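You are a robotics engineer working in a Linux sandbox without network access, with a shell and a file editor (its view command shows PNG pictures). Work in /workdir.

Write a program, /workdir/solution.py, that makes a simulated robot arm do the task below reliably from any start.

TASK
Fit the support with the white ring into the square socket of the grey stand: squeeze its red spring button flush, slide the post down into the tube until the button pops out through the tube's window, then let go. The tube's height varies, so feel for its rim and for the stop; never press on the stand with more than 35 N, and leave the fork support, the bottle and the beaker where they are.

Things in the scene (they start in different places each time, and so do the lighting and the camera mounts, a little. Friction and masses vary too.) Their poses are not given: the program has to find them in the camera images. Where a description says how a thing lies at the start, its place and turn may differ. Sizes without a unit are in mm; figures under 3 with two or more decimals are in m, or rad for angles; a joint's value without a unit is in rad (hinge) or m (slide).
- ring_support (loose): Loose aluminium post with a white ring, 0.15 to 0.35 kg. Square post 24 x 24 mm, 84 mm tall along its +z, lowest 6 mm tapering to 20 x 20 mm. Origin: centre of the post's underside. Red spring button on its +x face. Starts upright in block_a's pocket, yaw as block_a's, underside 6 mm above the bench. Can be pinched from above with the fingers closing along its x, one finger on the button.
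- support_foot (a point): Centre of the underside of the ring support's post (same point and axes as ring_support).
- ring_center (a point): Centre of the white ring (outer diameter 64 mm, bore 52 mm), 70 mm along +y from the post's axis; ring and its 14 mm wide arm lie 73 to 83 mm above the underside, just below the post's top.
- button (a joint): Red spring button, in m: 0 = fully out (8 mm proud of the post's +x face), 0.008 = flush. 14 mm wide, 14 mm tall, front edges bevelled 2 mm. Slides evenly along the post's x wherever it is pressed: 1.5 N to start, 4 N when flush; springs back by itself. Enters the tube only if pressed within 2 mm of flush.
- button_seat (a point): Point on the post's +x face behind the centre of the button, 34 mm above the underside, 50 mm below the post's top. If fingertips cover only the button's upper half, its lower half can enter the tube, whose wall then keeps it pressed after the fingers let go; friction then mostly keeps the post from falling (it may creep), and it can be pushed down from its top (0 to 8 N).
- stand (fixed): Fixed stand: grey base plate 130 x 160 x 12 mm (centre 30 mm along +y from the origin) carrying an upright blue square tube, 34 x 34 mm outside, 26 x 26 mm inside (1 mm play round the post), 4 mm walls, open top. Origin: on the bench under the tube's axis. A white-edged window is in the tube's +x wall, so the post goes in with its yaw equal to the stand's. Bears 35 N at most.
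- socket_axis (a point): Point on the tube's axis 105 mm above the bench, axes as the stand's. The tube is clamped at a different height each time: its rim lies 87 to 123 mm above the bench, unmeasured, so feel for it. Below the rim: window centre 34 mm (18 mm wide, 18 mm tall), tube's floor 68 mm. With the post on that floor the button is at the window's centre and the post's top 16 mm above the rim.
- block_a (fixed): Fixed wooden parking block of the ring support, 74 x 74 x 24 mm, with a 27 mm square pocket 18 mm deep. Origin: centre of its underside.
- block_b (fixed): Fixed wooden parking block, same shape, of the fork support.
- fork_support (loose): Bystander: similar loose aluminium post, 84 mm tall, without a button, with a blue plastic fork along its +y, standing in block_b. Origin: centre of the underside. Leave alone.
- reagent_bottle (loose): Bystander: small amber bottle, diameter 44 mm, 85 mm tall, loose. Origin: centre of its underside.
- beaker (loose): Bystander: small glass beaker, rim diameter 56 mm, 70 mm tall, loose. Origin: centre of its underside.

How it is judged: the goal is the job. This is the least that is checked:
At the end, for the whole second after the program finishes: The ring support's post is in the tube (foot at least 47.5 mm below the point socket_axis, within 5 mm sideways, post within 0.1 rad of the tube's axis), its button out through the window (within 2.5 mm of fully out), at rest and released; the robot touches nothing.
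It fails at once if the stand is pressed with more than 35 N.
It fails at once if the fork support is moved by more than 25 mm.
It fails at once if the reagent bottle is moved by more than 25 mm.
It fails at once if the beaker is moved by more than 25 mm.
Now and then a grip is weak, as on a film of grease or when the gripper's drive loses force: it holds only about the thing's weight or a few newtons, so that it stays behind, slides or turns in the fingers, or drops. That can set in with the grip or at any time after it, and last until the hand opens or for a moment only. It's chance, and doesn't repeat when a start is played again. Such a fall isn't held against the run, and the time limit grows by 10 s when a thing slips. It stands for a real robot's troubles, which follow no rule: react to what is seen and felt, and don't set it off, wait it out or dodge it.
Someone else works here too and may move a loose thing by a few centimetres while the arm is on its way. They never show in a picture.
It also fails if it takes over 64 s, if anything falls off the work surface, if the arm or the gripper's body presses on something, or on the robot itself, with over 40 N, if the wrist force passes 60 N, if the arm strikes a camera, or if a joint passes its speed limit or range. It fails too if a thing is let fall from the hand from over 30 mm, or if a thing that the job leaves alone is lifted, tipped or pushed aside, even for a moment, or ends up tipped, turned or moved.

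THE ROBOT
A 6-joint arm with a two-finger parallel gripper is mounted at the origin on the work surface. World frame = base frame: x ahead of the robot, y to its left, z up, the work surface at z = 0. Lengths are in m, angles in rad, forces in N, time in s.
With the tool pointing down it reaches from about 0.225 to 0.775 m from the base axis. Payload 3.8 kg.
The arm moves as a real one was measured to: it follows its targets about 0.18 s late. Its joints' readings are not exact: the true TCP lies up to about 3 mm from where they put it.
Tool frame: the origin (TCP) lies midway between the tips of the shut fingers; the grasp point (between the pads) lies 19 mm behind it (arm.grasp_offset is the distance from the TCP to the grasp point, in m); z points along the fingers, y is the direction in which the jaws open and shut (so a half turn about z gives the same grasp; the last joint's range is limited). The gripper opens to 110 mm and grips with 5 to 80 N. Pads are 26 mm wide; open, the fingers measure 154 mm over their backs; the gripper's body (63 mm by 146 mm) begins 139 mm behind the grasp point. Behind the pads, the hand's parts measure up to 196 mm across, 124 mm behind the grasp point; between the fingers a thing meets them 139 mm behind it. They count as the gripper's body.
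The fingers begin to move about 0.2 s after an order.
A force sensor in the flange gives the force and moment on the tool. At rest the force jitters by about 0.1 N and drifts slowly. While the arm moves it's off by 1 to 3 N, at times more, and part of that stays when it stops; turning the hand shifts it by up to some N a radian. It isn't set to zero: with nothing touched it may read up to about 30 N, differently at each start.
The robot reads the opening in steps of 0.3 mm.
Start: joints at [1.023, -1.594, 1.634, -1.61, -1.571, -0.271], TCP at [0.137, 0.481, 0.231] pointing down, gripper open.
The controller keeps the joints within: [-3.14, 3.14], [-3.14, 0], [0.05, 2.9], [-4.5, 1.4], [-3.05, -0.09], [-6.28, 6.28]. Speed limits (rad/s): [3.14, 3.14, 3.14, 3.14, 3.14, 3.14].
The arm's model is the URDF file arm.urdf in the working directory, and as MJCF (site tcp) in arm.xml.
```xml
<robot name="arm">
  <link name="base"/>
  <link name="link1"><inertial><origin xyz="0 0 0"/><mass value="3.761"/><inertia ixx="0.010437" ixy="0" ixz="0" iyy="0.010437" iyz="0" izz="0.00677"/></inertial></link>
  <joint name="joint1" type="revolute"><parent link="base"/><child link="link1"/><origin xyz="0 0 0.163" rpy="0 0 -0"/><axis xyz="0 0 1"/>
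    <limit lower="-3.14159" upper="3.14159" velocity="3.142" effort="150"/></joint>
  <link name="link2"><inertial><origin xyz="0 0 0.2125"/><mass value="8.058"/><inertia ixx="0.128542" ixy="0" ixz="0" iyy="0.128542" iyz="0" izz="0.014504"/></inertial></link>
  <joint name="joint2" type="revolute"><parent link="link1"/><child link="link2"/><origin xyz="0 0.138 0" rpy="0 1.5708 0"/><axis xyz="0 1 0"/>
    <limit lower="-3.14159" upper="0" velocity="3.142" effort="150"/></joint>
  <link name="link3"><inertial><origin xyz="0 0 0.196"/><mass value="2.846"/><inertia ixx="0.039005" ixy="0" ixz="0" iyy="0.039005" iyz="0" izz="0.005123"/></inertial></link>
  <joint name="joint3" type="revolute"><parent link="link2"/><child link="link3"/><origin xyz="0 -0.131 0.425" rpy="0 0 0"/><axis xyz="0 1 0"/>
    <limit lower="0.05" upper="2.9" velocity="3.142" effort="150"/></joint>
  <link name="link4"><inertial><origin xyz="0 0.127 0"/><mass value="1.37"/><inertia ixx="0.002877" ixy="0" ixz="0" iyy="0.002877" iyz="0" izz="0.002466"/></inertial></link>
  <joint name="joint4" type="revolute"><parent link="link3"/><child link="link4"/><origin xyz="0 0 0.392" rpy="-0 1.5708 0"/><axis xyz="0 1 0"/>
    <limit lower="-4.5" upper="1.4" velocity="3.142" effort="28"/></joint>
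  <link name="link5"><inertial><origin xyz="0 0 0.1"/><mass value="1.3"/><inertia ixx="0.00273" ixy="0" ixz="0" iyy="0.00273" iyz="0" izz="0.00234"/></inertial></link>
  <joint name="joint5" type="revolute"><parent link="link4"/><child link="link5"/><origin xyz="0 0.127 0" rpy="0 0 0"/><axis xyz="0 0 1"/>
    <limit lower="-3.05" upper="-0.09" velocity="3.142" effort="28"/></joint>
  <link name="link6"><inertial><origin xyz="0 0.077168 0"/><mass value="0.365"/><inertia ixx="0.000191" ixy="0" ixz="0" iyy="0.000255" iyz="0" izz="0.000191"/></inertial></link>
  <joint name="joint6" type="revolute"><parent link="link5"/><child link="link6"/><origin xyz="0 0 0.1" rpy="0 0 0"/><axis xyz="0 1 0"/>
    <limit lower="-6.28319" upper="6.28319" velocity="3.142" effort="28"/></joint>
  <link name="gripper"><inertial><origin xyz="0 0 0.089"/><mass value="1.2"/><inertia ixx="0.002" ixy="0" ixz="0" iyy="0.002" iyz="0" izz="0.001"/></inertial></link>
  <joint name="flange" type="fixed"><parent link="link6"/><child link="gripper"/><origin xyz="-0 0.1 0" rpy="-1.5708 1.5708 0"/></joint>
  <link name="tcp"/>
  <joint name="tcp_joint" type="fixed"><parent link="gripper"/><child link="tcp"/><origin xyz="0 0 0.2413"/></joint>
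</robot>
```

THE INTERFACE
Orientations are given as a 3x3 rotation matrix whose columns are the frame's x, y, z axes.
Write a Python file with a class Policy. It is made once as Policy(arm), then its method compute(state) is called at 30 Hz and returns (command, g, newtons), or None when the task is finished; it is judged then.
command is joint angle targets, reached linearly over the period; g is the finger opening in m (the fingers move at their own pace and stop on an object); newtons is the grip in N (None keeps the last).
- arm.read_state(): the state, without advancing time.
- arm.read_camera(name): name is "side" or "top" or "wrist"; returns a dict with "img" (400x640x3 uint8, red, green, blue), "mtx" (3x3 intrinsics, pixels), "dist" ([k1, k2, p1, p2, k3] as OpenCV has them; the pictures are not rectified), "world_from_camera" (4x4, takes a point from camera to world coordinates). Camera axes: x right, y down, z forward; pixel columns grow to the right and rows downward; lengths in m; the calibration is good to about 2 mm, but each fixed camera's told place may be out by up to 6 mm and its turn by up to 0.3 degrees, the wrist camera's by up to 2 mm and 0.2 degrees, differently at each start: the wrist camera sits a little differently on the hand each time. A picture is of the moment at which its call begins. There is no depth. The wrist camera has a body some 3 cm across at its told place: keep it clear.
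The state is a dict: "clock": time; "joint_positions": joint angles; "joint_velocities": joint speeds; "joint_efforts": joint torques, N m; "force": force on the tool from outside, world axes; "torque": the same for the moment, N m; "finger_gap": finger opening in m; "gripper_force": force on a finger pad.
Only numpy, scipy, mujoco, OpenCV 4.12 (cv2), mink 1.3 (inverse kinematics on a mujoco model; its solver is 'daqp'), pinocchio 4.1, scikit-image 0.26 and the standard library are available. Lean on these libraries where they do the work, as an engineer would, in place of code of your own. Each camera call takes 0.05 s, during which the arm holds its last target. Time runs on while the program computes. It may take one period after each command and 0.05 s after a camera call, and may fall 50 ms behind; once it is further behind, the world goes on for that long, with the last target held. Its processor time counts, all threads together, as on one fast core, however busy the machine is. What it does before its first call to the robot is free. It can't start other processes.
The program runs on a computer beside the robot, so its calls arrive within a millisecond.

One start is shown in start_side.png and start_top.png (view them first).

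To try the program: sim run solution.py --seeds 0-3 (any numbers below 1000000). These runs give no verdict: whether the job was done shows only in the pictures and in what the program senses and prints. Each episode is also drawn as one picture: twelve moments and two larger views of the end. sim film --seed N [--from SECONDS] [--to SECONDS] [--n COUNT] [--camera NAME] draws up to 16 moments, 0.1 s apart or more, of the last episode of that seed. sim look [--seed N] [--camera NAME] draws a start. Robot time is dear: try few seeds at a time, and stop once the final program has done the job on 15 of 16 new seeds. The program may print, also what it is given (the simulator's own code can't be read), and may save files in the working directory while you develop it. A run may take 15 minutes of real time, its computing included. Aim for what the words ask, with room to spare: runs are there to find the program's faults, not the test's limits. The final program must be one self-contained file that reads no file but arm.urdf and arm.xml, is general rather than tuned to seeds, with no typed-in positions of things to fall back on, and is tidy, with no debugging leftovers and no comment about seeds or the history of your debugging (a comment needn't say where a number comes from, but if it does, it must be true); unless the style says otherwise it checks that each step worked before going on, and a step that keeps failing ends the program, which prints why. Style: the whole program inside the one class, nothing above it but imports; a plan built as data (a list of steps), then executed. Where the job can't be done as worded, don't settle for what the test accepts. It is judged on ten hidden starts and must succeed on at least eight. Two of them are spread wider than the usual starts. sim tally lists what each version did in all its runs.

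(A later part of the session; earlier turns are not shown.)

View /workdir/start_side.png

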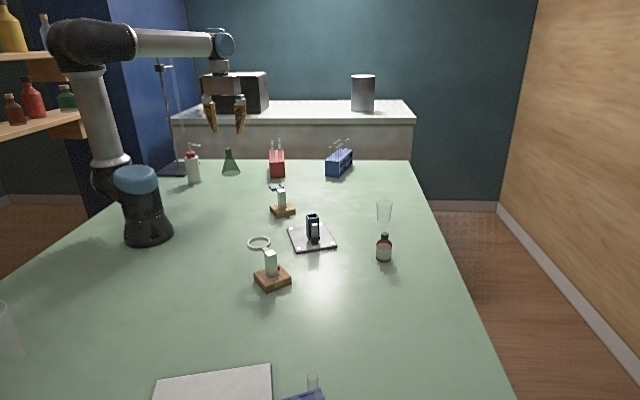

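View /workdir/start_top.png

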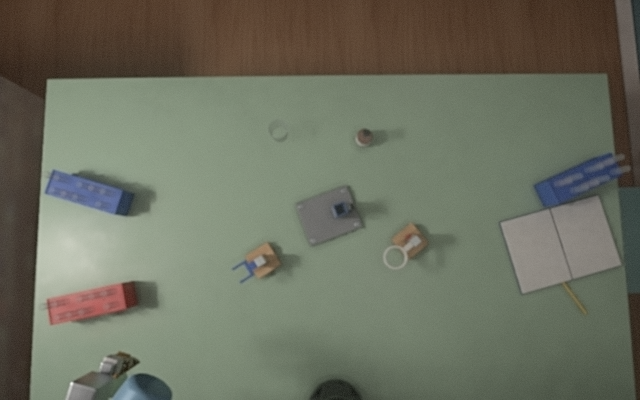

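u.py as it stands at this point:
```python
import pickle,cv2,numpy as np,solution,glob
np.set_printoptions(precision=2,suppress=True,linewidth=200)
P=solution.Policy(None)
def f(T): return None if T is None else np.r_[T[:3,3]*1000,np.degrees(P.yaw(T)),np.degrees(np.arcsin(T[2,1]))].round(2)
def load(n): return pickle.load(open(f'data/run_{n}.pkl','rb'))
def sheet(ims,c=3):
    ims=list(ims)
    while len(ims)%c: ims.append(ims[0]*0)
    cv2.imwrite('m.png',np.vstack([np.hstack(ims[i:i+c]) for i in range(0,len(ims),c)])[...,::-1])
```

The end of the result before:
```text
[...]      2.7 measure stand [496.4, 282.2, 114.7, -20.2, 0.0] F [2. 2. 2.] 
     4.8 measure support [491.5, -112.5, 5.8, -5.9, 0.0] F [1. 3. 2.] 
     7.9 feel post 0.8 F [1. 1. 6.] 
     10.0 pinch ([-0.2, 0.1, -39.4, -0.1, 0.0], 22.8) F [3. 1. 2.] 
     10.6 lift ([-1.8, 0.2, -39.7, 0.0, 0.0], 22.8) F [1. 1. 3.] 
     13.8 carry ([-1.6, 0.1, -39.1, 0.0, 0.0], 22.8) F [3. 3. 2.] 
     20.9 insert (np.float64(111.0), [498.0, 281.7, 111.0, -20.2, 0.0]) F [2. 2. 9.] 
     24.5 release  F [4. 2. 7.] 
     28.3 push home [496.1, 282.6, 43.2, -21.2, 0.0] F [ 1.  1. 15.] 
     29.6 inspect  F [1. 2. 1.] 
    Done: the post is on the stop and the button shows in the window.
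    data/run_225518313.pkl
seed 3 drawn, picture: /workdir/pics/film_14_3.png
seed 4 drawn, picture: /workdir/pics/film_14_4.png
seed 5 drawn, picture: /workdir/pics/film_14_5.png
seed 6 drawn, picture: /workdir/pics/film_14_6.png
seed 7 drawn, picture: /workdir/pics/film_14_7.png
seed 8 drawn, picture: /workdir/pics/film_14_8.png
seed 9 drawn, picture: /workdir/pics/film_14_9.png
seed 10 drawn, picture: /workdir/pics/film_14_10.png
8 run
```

```bash
cd /workdir; python - <<'E'
from u import *
L,p=load(225499251)
for n,r in L[::2]:
    if 10.2<r[0]<11.6 or 29.2<r[0]<32:print(n,r)
print()
L,p=load(225523424)
for n,r in L[::2]:
    if 12<r[0]<15.2 or 19<r[0]<20.1 or 32.4<r[0]<38.7:print(n,r)
sheet([cv2.resize(x[2]['img'][50:300,200:420],None,fx=2,fy=2) for x in p[2:]],4)
E
```

View /workdir/m.png

```text
pinch [  10.23  507.1  -280.24   45.45  507.09 -280.25   45.46   -3.83    6.37    1.09   54.04    0.  ]
pinch [  10.3   507.1  -280.24   45.45  507.11 -280.25   45.47   -3.96    6.15    1.29   54.04    0.  ]
pinch [  10.37  507.1  -280.24   45.45  507.1  -280.22   45.44   -4.37    6.34    1.02   54.04    0.  ]
pinch [  10.43  507.1  -280.24   45.45  507.1  -280.23   45.45   -4.11    6.      1.23   54.04    0.  ]
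pinch [  10.5   507.1  -280.24   45.45  507.11 -280.22   45.47   -3.98    6.21    1.41   54.04    0.  ]
pinch [  10.57  507.1  -280.24   45.45  507.1  -280.21   45.45   -3.99    6.12    1.07   39.82    0.  ]
pinch [  10.63  507.1  -280.24   45.45  507.22 -280.31   45.56   -4.75    7.32    1.71   22.75   25.06]
pinch [  10.7   507.1  -280.24   45.45  507.22 -280.28   45.56   -3.79    6.46    2.21   22.75   25.06]
pinch [  10.77  507.1  -280.24   45.45  507.2  -280.29   45.56   -4.05    6.19    2.01   22.75   25.06]
pinch [  10.83  507.1  -280.24   45.45  507.22 -280.3    45.58   -4.52    5.78    3.24   23.38   12.12]
pinch [  10.9   507.1  -280.24   45.45  507.19 -280.34   45.63   -4.51    6.02    3.53   23.7     7.22]
pinch [  10.97  507.1  -280.24   45.45  507.17 -280.33   45.61   -4.57    6.08    3.28   23.7     6.81]
pinch [  11.03  507.1  -280.24   45.45  507.15 -280.34   45.63   -4.72    6.28    3.35   23.7     6.76]
pinch [  11.1   507.1  -280.24   45.45  507.16 -280.35   45.63   -4.39    6.38    3.36   23.7     6.75]
pinch [  11.17  507.1  -280.24   45.45  507.2  -280.31   45.64   -4.43    6.35    3.46   23.7     6.75]
pinch [  11.23  507.1  -280.24   45.45  507.16 -280.36   45.64   -5.59    6.27    3.56   28.44    1.13]
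pinch [  11.3   507.1  -280.24   45.45  507.1  -280.3    45.55   -4.34    5.96    1.09   46.14    0.03]
measure support [  11.37  507.1  -280.24   45.61  507.1  -280.24   45.47   -4.16    6.02    0.77   52.14    0.  ]
measure support [  11.43  507.11 -280.23   48.85  507.09 -280.25   45.48   -3.91    5.83    1.04   53.4     0.  ]
measure support [  11.5   507.12 -280.21   58.04  507.03 -280.18   45.68   -4.27    5.92    0.17   54.04    0.  ]
measure support [  11.57  507.15 -280.18   72.39  506.95 -280.13   47.4    -4.1     5.49   -0.43   54.04    0.  ]
insert [ 29.23 588.02 277.49 106.26 588.22 277.55 105.98  -2.03   5.74   1.6   22.75  28.52]
insert [ 29.3  588.02 277.49 106.26 588.2  277.55 106.11  -1.97   6.31   0.34  22.75  28.35]
release [ 29.37 588.02 277.49 106.26 588.22 277.52 106.18  -1.53   6.38  -0.18  22.75  28.32]
release [ 29.43 588.02 277.49 106.26 588.22 277.53 106.25  -1.03   6.49  -0.22  22.75  28.29]
release [ 29.5  588.02 277.49 106.26 588.2  277.54 106.22  -1.37   6.42  -0.52  22.75  28.28]
release [ 29.57 588.02 277.49 106.26 588.2  277.49 106.22  -1.17   6.35  -0.29  22.75  28.27]
release [ 29.63 588.02 277.49 106.26 588.22 277.53 106.26  -0.47   6.36  -0.58  23.38  16.05]
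release [ 29.7  588.02 277.49 106.26 588.2  277.52 106.22  -1.06   6.5   -0.55  23.38  13.24]
release [ 29.77 588.02 277.49 106.26 588.22 277.53 106.24  -1.12   6.51  -0.68  23.7   11.76]
release [ 29.83 588.02 277.49 106.26 588.23 277.51 106.24  -0.66   6.31  -0.63  23.7   10.51]
release [ 29.9  588.02 277.49 106.26 588.23 277.53 106.27  -1.1    6.46  -0.72  23.7    9.39]
release [ 29.97 588.02 277.49 106.26 588.23 277.5  106.26  -0.83   6.83  -0.47  24.02   8.4 ]
release [ 30.03 588.02 277.49 106.26 588.21 277.52 106.25  -0.78   6.34  -0.7   24.02   7.56]
release [ 30.1  588.02 277.49 106.26 588.24 277.53 106.26  -0.73   6.31  -0.71  24.02   6.89]
release [ 30.17 588.02 277.49 106.26 588.24 277.53 106.3   -1.18   6.33  -0.31  24.02   6.42]
release [ 30.23 588.02 277.49 106.26 588.24 277.51 106.3   -1.     6.56  -0.02  24.33   6.52]
release [ 30.3  588.02 277.49 106.26 588.22 277.53 106.3   -0.98   5.84  -0.16  24.33   6.74]
release [ 30.37 588.02 277.49 106.26 588.25 277.52 106.33  -0.86   6.06   0.02  24.33   6.97]
release [ 30.43 588.02 277.49 106.26 588.24 277.5  106.3   -1.06   6.52  -0.09  24.65   7.19]
release [ 30.5  588.02 277.49 106.26 588.23 277.53 106.32  -0.96   6.22  -0.09  24.65   7.41]
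release [ 30.57 588.02 277.49 106.26 588.22 277.52 106.32  -1.15   6.28   0.09  24.65   7.62]
release [ 30.63 588.02 277.49 106.26 588.22 277.53 106.31  -1.32   5.81   0.14  24.96   7.82]
release [ 30.7  588.02 277.49 106.26 588.22 277.52 106.3   -1.21   6.23   0.25  24.96   8.02]
release [ 30.77 588.02 277.49 106.26 588.24 277.48 106.31  -1.11   5.89   0.15  24.96   8.2 ]
release [ 30.83 588.02 277.49 106.26 588.23 277.48 106.3   -1.26   6.26   0.2   25.28   8.38]
release [ 30.9  588.02 277.49 106.26 588.25 277.51 106.33  -1.4    5.98   0.7   25.28   8.55]
release [ 30.97 588.02 277.49 106.26 588.13 277.55 106.38  -2.96   5.78   2.08  25.6    6.53]
release [ 31.03 588.02 277.49 106.26 588.14 277.54 106.46  -3.44   5.76   4.22  25.6    6.34]
release [ 31.1  588.02 277.49 106.26 588.16 277.56 106.55  -3.66   5.88   4.3   25.6    6.21]
release [ 31.17 588.02 277.49 106.26 588.04 277.6  106.6   -6.53   5.91   7.57  25.91   5.3 ]
release [ 31.23 588.02 277.49 106.26 587.95 277.63 106.66  -6.25   5.94   6.68  25.91   5.05]
release [ 31.3  588.02 277.49 106.26 587.96 277.66 106.71  -6.04   5.78   6.68  26.23   5.12]
release [ 31.37 588.02 277.49 106.26 587.93 277.65 106.67  -6.39   5.85   6.77  26.23   5.22]
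release [ 31.43 588.02 277.49 106.26 587.97 277.66 106.73  -6.35   5.9    7.11  26.23   5.33]
release [ 31.5  588.02 277.49 106.26 587.93 277.64 106.71  -6.45   6.04   6.88  26.54   5.43]
release [ 31.57 588.02 277.49 106.26 587.91 277.64 106.68  -6.65   6.05   7.31  26.54   5.54]
release [ 31.63 588.02 277.49 106.26 587.78 277.67 106.63  -9.62   6.19   6.15  26.54   6.14]
release [ 31.7  588.02 277.49 106.26 587.59 277.72 106.53  -8.76   6.17   6.89  26.86   6.13]
release [ 31.77 588.02 277.49 106.26 587.32 277.78 106.42 -13.58   7.9    2.75  31.6    2.67]
release [ 31.83 588.02 277.49 106.26 587.92 277.58 106.37  -3.14   6.     0.21  47.72   0.  ]
release [ 31.9  588.02 277.49 106.32 588.01 277.48 106.28  -3.24   5.82   0.45  52.46   0.  ]
release [ 31.97 588.02 277.49 107.65 588.03 277.49 106.29  -3.     6.02   0.56  53.72   0.  ]

carry [ 12.03 509.4  277.68  55.52 509.23 277.63  54.91   3.98  -1.08   0.59  22.75  24.83]
carry [ 12.15 509.4  277.68  56.36 509.23 277.63  55.15   3.91  -1.44   0.49  22.75  24.83]
carry [ 12.22 509.4  277.68  59.15 509.24 277.65  55.27   3.84  -0.96   0.33  22.75  24.83]
carry [ 12.28 509.4  277.68  64.45 509.24 277.6   55.77   3.    -1.21   2.78  22.75  25.65]
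carry [ 12.35 509.4  277.68  72.38 509.09 277.59  57.26   3.7   -0.39   0.33  22.75  25.  ]
carry [ 12.42 509.4  277.68  82.65 509.05 277.57  60.46   3.94  -1.73  -0.28  22.75  25.  ]
carry [ 12.48 509.4  277.68  94.67 509.07 277.58  65.85   4.39  -1.04   0.18  22.75  25.  ]
carry [ 12.55 509.4  277.68 107.67 509.11 277.59  73.46   3.6   -0.77  -0.8   22.75  25.  ]
carry [ 12.62 509.4  277.68 120.76 509.23 277.63  83.09   3.7   -0.91  -0.46  22.75  25.  ]
carry [ 12.68 509.4  277.68 133.03 509.36 277.66  94.25   3.16  -0.97  -0.71  22.75  25.  ]
carry [ 12.75 509.4  277.68 143.69 509.54 277.72 106.37   3.72  -0.89   0.56  22.75  25.  ]
carry [ 12.82 509.4  277.68 152.11 509.65 277.76 118.59   3.9   -1.07   1.23  22.75  25.  ]
carry [ 12.88 509.4  277.68 157.93 509.69 277.76 130.09   4.59  -1.56   1.    22.75  25.  ]
carry [ 12.95 509.4  277.68 161.17 509.7  277.75 140.25   3.98  -1.04   1.08  22.75  25.  ]
carry [ 13.02 509.4  277.68 162.32 509.66 277.76 148.42   4.46  -2.07   0.85  22.75  25.  ]
carry [ 13.08 509.4  277.68 162.41 509.62 277.74 154.34   3.61  -1.35   1.29  22.75  25.  ]
carry [ 13.15 509.33 277.42 162.41 509.5  277.74 158.09   4.26  -0.97   1.5   22.75  25.  ]
carry [ 13.22 508.9  275.72 162.41 509.44 277.69 160.14   3.48  -0.87   0.45  22.75  25.  ]
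carry [ 13.28 507.82 271.51 162.41 509.28 277.46 161.16   3.89  -0.18   0.86  22.75  25.  ]
carry [ 13.35 505.9  264.06 162.41 508.99 276.5  161.66   4.05  -0.49   0.5   22.75  25.  ]
carry [ 13.42 503.05 252.94 162.41 508.29 274.01 161.84   3.81   0.03   0.94  22.75  25.  ]
carry [ 13.48 499.23 238.03 162.41 507.1  269.23 161.98   3.51  -0.18   1.02  22.75  25.  ]
carry [ 13.55 494.46 219.43 162.41 505.2  261.49 162.11   5.15   0.32   0.69  22.75  25.  ]
carry [ 13.62 488.82 197.45 162.41 502.48 250.35 162.18   5.06   0.67   1.57  22.75  25.  ]
carry [ 13.68 482.45 172.6  162.41 498.91 235.68 162.28   4.44   1.03   0.72  22.75  25.  ]
carry [ 13.75 475.49 145.5  162.41 494.57 217.47 162.41   4.05   1.24   1.2   22.75  25.  ]
carry [ 13.82 468.15 116.87 162.41 489.43 196.09 162.56   5.02   0.66   1.32  22.75  25.  ]
carry [ 13.88 460.62  87.52 162.41 483.59 171.92 162.69   4.28   0.22   1.2   22.75  25.  ]
carry [ 13.95 453.12  58.28 162.41 477.18 145.57 162.79   3.92   0.28   0.43  22.75  25.  ]
carry [ 14.02 445.86  29.97 162.41 470.34 117.76 162.82   3.54   0.61   2.18  22.75  25.  ]
carry [ 14.08 439.04   3.37 162.41 463.27  89.32 162.83   1.86   0.45   0.3   22.75  25.  ]
carry [ 14.15 432.83 -20.82 162.41 456.09  61.01 162.79   2.41  -1.59   0.07  22.75  25.  ]
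carry [ 14.22 427.4  -41.98 162.41 449.02  33.55 162.7    5.22  -1.21   1.72  22.75  25.  ]
carry [ 14.28 422.87 -59.67 162.41 442.24   7.75 162.59   4.    -0.8    1.46  22.75  25.  ]
carry [ 14.35 419.29 -73.63 162.41 435.94 -15.77 162.47   3.14  -0.9    1.22  22.75  25.  ]
carry [ 14.42 416.68 -83.8  162.41 430.33 -36.48 162.41   3.41  -1.65   0.12  22.75  25.  ]
carry [ 14.48 414.99 -90.39 162.41 425.49 -53.95 162.35   3.43  -2.06   0.4   22.75  25.  ]
carry [ 14.55 414.09 -93.88 162.41 421.55 -67.99 162.33   2.7   -1.4    1.32  22.75  25.  ]
carry [ 14.62 413.78 -95.1  162.41 418.53 -78.5  162.27   3.95  -2.02   0.42  22.75  25.  ]
carry [ 14.68 413.75 -95.21 162.41 416.44 -85.76 162.25   2.92  -2.04   0.73  22.75  25.  ]
carry [ 14.75 413.75 -95.21 162.41 415.1  -90.22 162.22   3.67  -1.27   0.32  22.75  25.  ]
carry [ 14.82 413.75 -95.21 162.41 414.36 -92.67 162.21   3.74  -1.15   0.5   22.75  25.  ]
carry [ 14.88 413.75 -95.21 162.41 413.98 -93.92 162.2    3.45  -1.1    0.13  22.75  25.  ]
carry [ 14.95 413.75 -95.21 162.41 413.81 -94.56 162.22   3.43  -0.77   0.76  22.75  25.  ]
carry [ 15.02 413.75 -95.21 162.41 413.71 -94.86 162.23   3.7   -0.87   0.76  22.75  25.  ]
carry [ 15.08 413.75 -95.21 162.41 413.66 -94.96 162.23   3.76  -1.07   1.03  22.75  25.  ]
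insert [ 19.07 413.86 -95.25 124.24 413.69 -95.07 126.11   3.3   -0.78   1.35  22.75  25.  ]
insert [ 19.13 413.86 -95.25 123.57 413.68 -95.09 125.45   3.45  -0.94   1.73  22.75  25.  ]
insert [ 19.2  413.86 -95.25 122.9  413.7  -95.1  124.8    3.21  -0.84   1.18  22.75  25.  ]
insert [ 19.27 413.86 -95.25 122.24 413.7  -95.1  124.14   3.71  -0.38   1.24  22.75  25.  ]
insert [ 19.33 413.86 -95.25 121.57 413.7  -95.09 123.45   3.79  -0.7    1.14  22.75  25.  ]
insert [ 19.4  413.86 -95.25 120.9  413.7  -95.09 122.78   3.91  -0.37   1.92  22.75  25.  ]
insert [ 19.47 413.86 -95.25 120.24 413.7  -95.1  122.13   3.66  -0.39   1.72  22.75  25.  ]
insert [ 19.53 413.86 -95.25 119.57 413.7  -95.1  121.46   3.86  -0.77   1.12  22.75  25.  ]
insert [ 19.6  413.86 -95.25 118.9  413.69 -95.08 120.8    3.46  -0.11   1.37  22.75  25.  ]
insert [ 19.67 413.86 -95.25 118.24 413.69 -95.09 120.12   3.05  -0.37   4.4   22.75  25.  ]
insert [ 19.73 413.86 -95.25 120.56 413.92 -95.23 119.78   1.36   0.67  11.57  22.75  25.01]
insert [ 19.8  413.86 -95.25 120.56 414.06 -95.27 119.8    1.98   0.54  10.4   22.75  25.01]
insert [ 19.87 413.86 -95.25 120.56 413.97 -95.17 120.02   3.76   0.08   4.03  22.75  25.01]
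insert [ 19.93 413.86 -95.25 120.56 413.84 -95.11 120.14   3.5    0.07   1.86  22.75  25.  ]
release [ 20.   413.86 -95.25 120.56 413.75 -95.07 120.21   3.12  -0.4    1.26  22.75  25.  ]
release [ 20.07 413.86 -95.25 120.56 413.71 -95.1  120.27   3.39  -0.52   1.18  22.75  25.  ]
pinch [ 32.43 407.79 -96.27 114.15 407.78 -96.24 114.37   3.37  -1.67   3.89  54.04   0.  ]
pinch [ 32.5  407.79 -96.27 114.15 407.79 -96.28 114.28   3.51  -1.53   3.85  54.04   0.  ]
pinch [ 32.62 407.79 -96.27 114.15 407.78 -96.27 114.17   3.2   -1.13   3.68  54.04   0.  ]
pinch [ 32.68 407.79 -96.27 114.15 407.8  -96.26 114.19   3.42  -1.33   3.54  54.04   0.  ]
pinch [ 32.75 407.79 -96.27 114.15 407.78 -96.28 114.14   3.17  -1.21   3.51  54.04   0.  ]
pinch [ 32.82 407.79 -96.27 114.15 407.8  -96.26 114.15   3.65  -1.28   3.67  54.04   0.  ]
pinch [ 32.88 407.79 -96.27 114.15 407.79 -96.28 114.15   3.56  -1.48   3.7   54.04   0.  ]
pinch [ 32.95 407.79 -96.27 114.15 407.79 -96.26 114.13   3.2   -1.42   3.88  49.3    0.13]
pinch [ 33.02 407.79 -96.27 114.15 408.17 -96.15 114.24  20.52   1.61   0.08  28.12  10.14]
pinch [ 33.08 407.79 -96.27 114.15 409.73 -95.87 114.79  20.05   2.31   0.47  24.33  24.26]
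pinch [ 33.15 407.95 -96.23 114.15 409.72 -95.88 114.82  20.22   2.45   0.54  24.33  24.26]
pinch [ 33.22 408.28 -96.16 114.15 409.72 -95.84 114.8   19.8    2.03   0.77  24.33  24.26]
pinch [ 33.28 408.6  -96.09 114.15 409.78 -95.79 114.81  19.25   2.62   0.81  24.33  24.24]
pinch [ 33.35 408.93 -96.01 114.15 409.89 -95.76 114.76  18.88   2.31   0.89  24.02  24.19]
insert [ 33.42 409.09 -95.97 114.15 410.07 -95.75 114.74  17.9    2.25   0.84  24.02  24.15]
insert [ 33.48 409.09 -95.97 114.15 410.22 -95.71 114.69  16.98   2.23   1.25  24.02  24.1 ]
insert [ 33.55 409.09 -95.97 113.81 410.36 -95.68 114.67  16.07   1.79   1.53  24.02  24.06]
insert [ 33.62 409.09 -95.97 113.15 410.41 -95.69 114.64  15.85   1.61   1.7   24.02  24.04]
insert [ 33.68 409.09 -95.97 112.49 410.54 -95.69 114.53  15.54   1.77   3.9   23.7   24.03]
insert [ 33.75 409.09 -95.97 111.87 410.61 -95.7  114.23  15.45   1.78   4.68  23.7   24.03]
insert [ 33.82 409.09 -95.97 111.24 410.64 -95.71 113.77  15.46   2.14   4.46  23.7   24.03]
insert [ 33.88 409.09 -95.97 110.6  410.65 -95.7  113.2   16.19   1.68   4.34  23.7   24.03]
insert [ 33.95 409.09 -95.97 109.97 410.71 -95.69 112.63  16.56   1.78   4.67  23.7   24.03]
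insert [ 34.02 409.09 -95.97 109.47 410.74 -95.67 112.02  16.46   2.     4.94  23.7   24.03]
insert [ 34.08 409.09 -95.97 109.1  410.76 -95.66 111.39  16.71   2.18   4.66  23.7   24.03]
insert [ 34.15 409.09 -95.97 108.73 410.81 -95.69 110.88  16.77   1.58   5.1   23.7   24.04]
insert [ 34.22 409.09 -95.97 108.36 410.85 -95.7  110.4   16.78   2.31   4.86  23.7   24.04]
insert [ 34.28 409.09 -95.97 107.99 410.87 -95.66 110.    17.28   2.46   5.    23.7   24.04]
insert [ 34.35 409.09 -95.97 107.63 410.9  -95.68 109.62  18.1    2.48   5.51  23.7   24.04]
insert [ 34.42 409.09 -95.97 107.27 410.9  -95.66 109.21  17.6    2.63   5.36  23.7   24.03]
insert [ 34.48 409.09 -95.97 106.92 410.94 -95.69 108.88  17.77   2.71   5.52  23.7   24.03]
insert [ 34.55 409.09 -95.97 106.56 410.97 -95.69 108.52  18.22   2.66   5.77  23.7   24.03]
insert [ 34.62 409.09 -95.97 106.22 410.99 -95.65 108.18  18.2    2.8    5.72  23.7   24.03]
insert [ 34.68 409.09 -95.97 105.87 411.03 -95.65 107.83  18.52   3.06   5.58  23.7   24.03]
insert [ 34.75 409.09 -95.97 105.53 411.07 -95.66 107.51  18.85   3.14   5.83  23.7   24.02]
insert [ 34.82 409.09 -95.97 105.19 411.09 -95.67 107.17  19.14   2.9    5.97  23.7   24.02]
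insert [ 34.88 409.09 -95.97 104.87 411.13 -95.66 106.86  18.92   3.07   6.23  23.7   24.02]
insert [ 34.95 409.1  -95.97 104.55 411.13 -95.65 106.51  19.42   2.89   6.14  23.7   24.01]
insert [ 35.02 409.12 -95.96 104.23 411.19 -95.64 106.2   19.88   2.8    6.11  23.7   24.1 ]
insert [ 35.08 409.14 -95.95 103.91 411.23 -95.64 105.88  19.95   3.18   6.13  23.7   24.09]
insert [ 35.15 409.17 -95.94 103.6  411.25 -95.63 105.56  19.79   3.06   6.34  23.7   24.09]
insert [ 35.22 409.2  -95.93 103.3  411.27 -95.63 105.25  20.26   3.25   6.61  23.7   24.08]
insert [ 35.28 409.23 -95.92 103.   411.31 -95.62 104.95  20.58   3.26   6.82  23.38  24.18]
insert [ 35.35 409.27 -95.9  102.69 411.37 -95.6  104.64  20.19   3.23   6.76  23.38  24.16]
insert [ 35.42 409.31 -95.89 102.4  411.39 -95.57 104.35  20.48   3.22   6.75  23.38  24.15]
insert [ 35.48 409.33 -95.88 102.1  411.44 -95.59 104.05  20.21   2.98   6.85  23.38  24.32]
insert [ 35.55 409.37 -95.87 101.83 411.48 -95.61 103.79  20.37   3.09   7.78  23.38  24.64]
insert [ 35.62 409.38 -95.86 104.11 411.52 -95.59 103.52  19.8    2.99   8.15  23.38  24.99]
insert [ 35.68 409.38 -95.86 104.11 411.53 -95.58 103.31  20.38   3.28   6.53  23.38  25.36]
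insert [ 35.75 409.38 -95.86 104.11 411.41 -95.48 103.6   21.65   2.41   0.25  23.38  25.  ]
insert [ 35.82 409.38 -95.86 104.11 411.35 -95.42 104.02  21.82   2.12  -0.81  23.38  24.46]
insert [ 35.88 409.38 -95.86 104.11 411.32 -95.42 104.34  21.68   2.18  -1.02  23.38  24.2 ]
release [ 35.95 409.38 -95.86 104.11 411.31 -95.42 104.51  21.44   2.25  -1.29  23.38  24.21]
release [ 36.02 409.38 -95.86 104.11 411.31 -95.39 104.58  21.82   2.51  -1.38  23.38  24.21]
release [ 36.08 409.38 -95.86 104.11 411.31 -95.4  104.63  21.87   2.21  -1.09  23.38  24.21]
release [ 36.15 409.38 -95.86 104.11 411.32 -95.42 104.66  21.84   2.13  -1.43  23.38  24.21]
release [ 36.22 409.38 -95.86 104.11 411.29 -95.43 104.69  21.58   2.35  -1.03  23.7   21.26]
release [ 36.28 409.38 -95.86 104.11 411.26 -95.43 104.68  20.98   2.58  -0.98  23.7   19.59]
release [ 36.35 409.38 -95.86 104.11 411.26 -95.42 104.7   21.18   2.67  -0.87  24.02  18.39]
release [ 36.42 409.38 -95.86 104.11 411.25 -95.42 104.69  20.93   2.56  -0.77  24.02  17.3 ]
release [ 36.48 409.38 -95.86 104.11 411.23 -95.43 104.68  20.78   2.52  -0.96  24.02  16.27]
release [ 36.55 409.38 -95.86 104.11 411.21 -95.41 104.66  20.52   2.1   -0.77  24.33  15.27]
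release [ 36.62 409.38 -95.86 104.11 411.23 -95.45 104.69  20.92   2.04  -0.8   24.33  14.32]
release [ 36.68 409.38 -95.86 104.11 411.21 -95.43 104.68  20.58   2.18  -0.56  24.33  13.41]
release [ 36.75 409.38 -95.86 104.11 411.18 -95.44 104.66  20.85   2.15  -0.93  24.65  12.57]
release [ 36.82 409.38 -95.86 104.11 411.17 -95.46 104.68  20.69   2.23  -1.22  24.65  11.76]
release [ 36.88 409.38 -95.86 104.11 411.17 -95.45 104.66  20.58   2.25  -0.9   24.65  11.02]
release [ 36.95 409.38 -95.86 104.11 411.12 -95.45 104.63  20.38   1.82  -0.95  24.65  10.35]
release [ 37.02 409.38 -95.86 104.11 411.12 -95.45 104.62  20.12   2.    -0.94  24.96   9.75]
release [ 37.08 409.38 -95.86 104.11 411.1  -95.46 104.63  19.81   1.8   -1.19  24.96   9.22]
release [ 37.15 409.38 -95.86 104.11 411.07 -95.45 104.6   20.     1.86  -1.23  24.96   8.74]
release [ 37.22 409.38 -95.86 104.11 411.06 -95.47 104.61  19.88   1.53  -0.78  25.28   8.32]
release [ 37.28 409.38 -95.86 104.11 411.04 -95.46 104.59  19.57   1.83  -1.15  25.28   7.98]
release [ 37.35 409.38 -95.86 104.11 410.99 -95.49 104.58  19.1    1.69  -0.93  25.28   7.71]
release [ 37.42 409.38 -95.86 104.11 410.98 -95.47 104.57  18.79   1.94  -1.01  25.6    7.54]
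release [ 37.48 409.38 -95.86 104.11 410.96 -95.48 104.58  18.85   1.38  -0.72  25.6    7.38]
release [ 37.55 409.38 -95.86 104.11 410.92 -95.5  104.58  18.39   1.55  -0.78  25.91   7.23]
release [ 37.62 409.38 -95.86 104.11 410.9  -95.51 104.56  18.     1.2   -0.57  25.91   7.08]
release [ 37.68 409.38 -95.86 104.11 410.85 -95.51 104.55  17.43   1.41  -0.51  25.91   6.94]
release [ 37.75 409.38 -95.86 104.11 410.85 -95.52 104.56  16.99   1.31  -0.05  26.23   6.79]
release [ 37.82 409.38 -95.86 104.11 410.8  -95.54 104.55  16.84   1.38  -0.09  26.23   6.64]
release [ 37.88 409.38 -95.86 104.11 410.77 -95.54 104.52  16.4    0.75   0.21  26.23   6.5 ]
release [ 37.95 409.38 -95.86 104.11 410.74 -95.55 104.53  16.18   1.3    0.23  26.54   6.35]
release [ 38.02 409.38 -95.86 104.11 410.72 -95.54 104.52  15.8    0.97   0.57  26.54   6.21]
release [ 38.08 409.38 -95.86 104.11 410.69 -95.56 104.53  15.75   0.89   0.59  26.54   6.07]
release [ 38.15 409.38 -95.86 104.11 410.67 -95.56 104.51  15.57   0.97   0.54  26.86   5.93]
release [ 38.22 409.38 -95.86 104.11 410.65 -95.58 104.51  14.96   0.99   0.55  26.86   5.8 ]
release [ 38.28 409.38 -95.86 104.11 410.6  -95.57 104.48  15.04   1.04   0.69  27.18   5.67]
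release [ 38.35 409.38 -95.86 104.11 410.23 -95.68 104.39   4.56  -1.32   2.84  31.92   0.47]
release [ 38.42 409.38 -95.86 104.11 409.41 -95.83 104.11   4.27  -1.35   3.44  47.72   0.  ]
release [ 38.48 409.38 -95.86 104.17 409.38 -95.83 104.1    3.71  -1.41   3.8   52.46   0.  ]
release [ 38.55 409.38 -95.86 105.53 409.39 -95.85 104.12   3.58  -1.39   3.52  53.72   0.  ]
release [ 38.62 409.38 -95.86 109.65 409.35 -95.87 104.21   3.95  -1.6    3.64  54.04   0.  ]
release [ 38.68 409.38 -95.86 116.81 409.3  -95.82 104.96   4.36  -1.01   3.01  54.04   0.  ]
```

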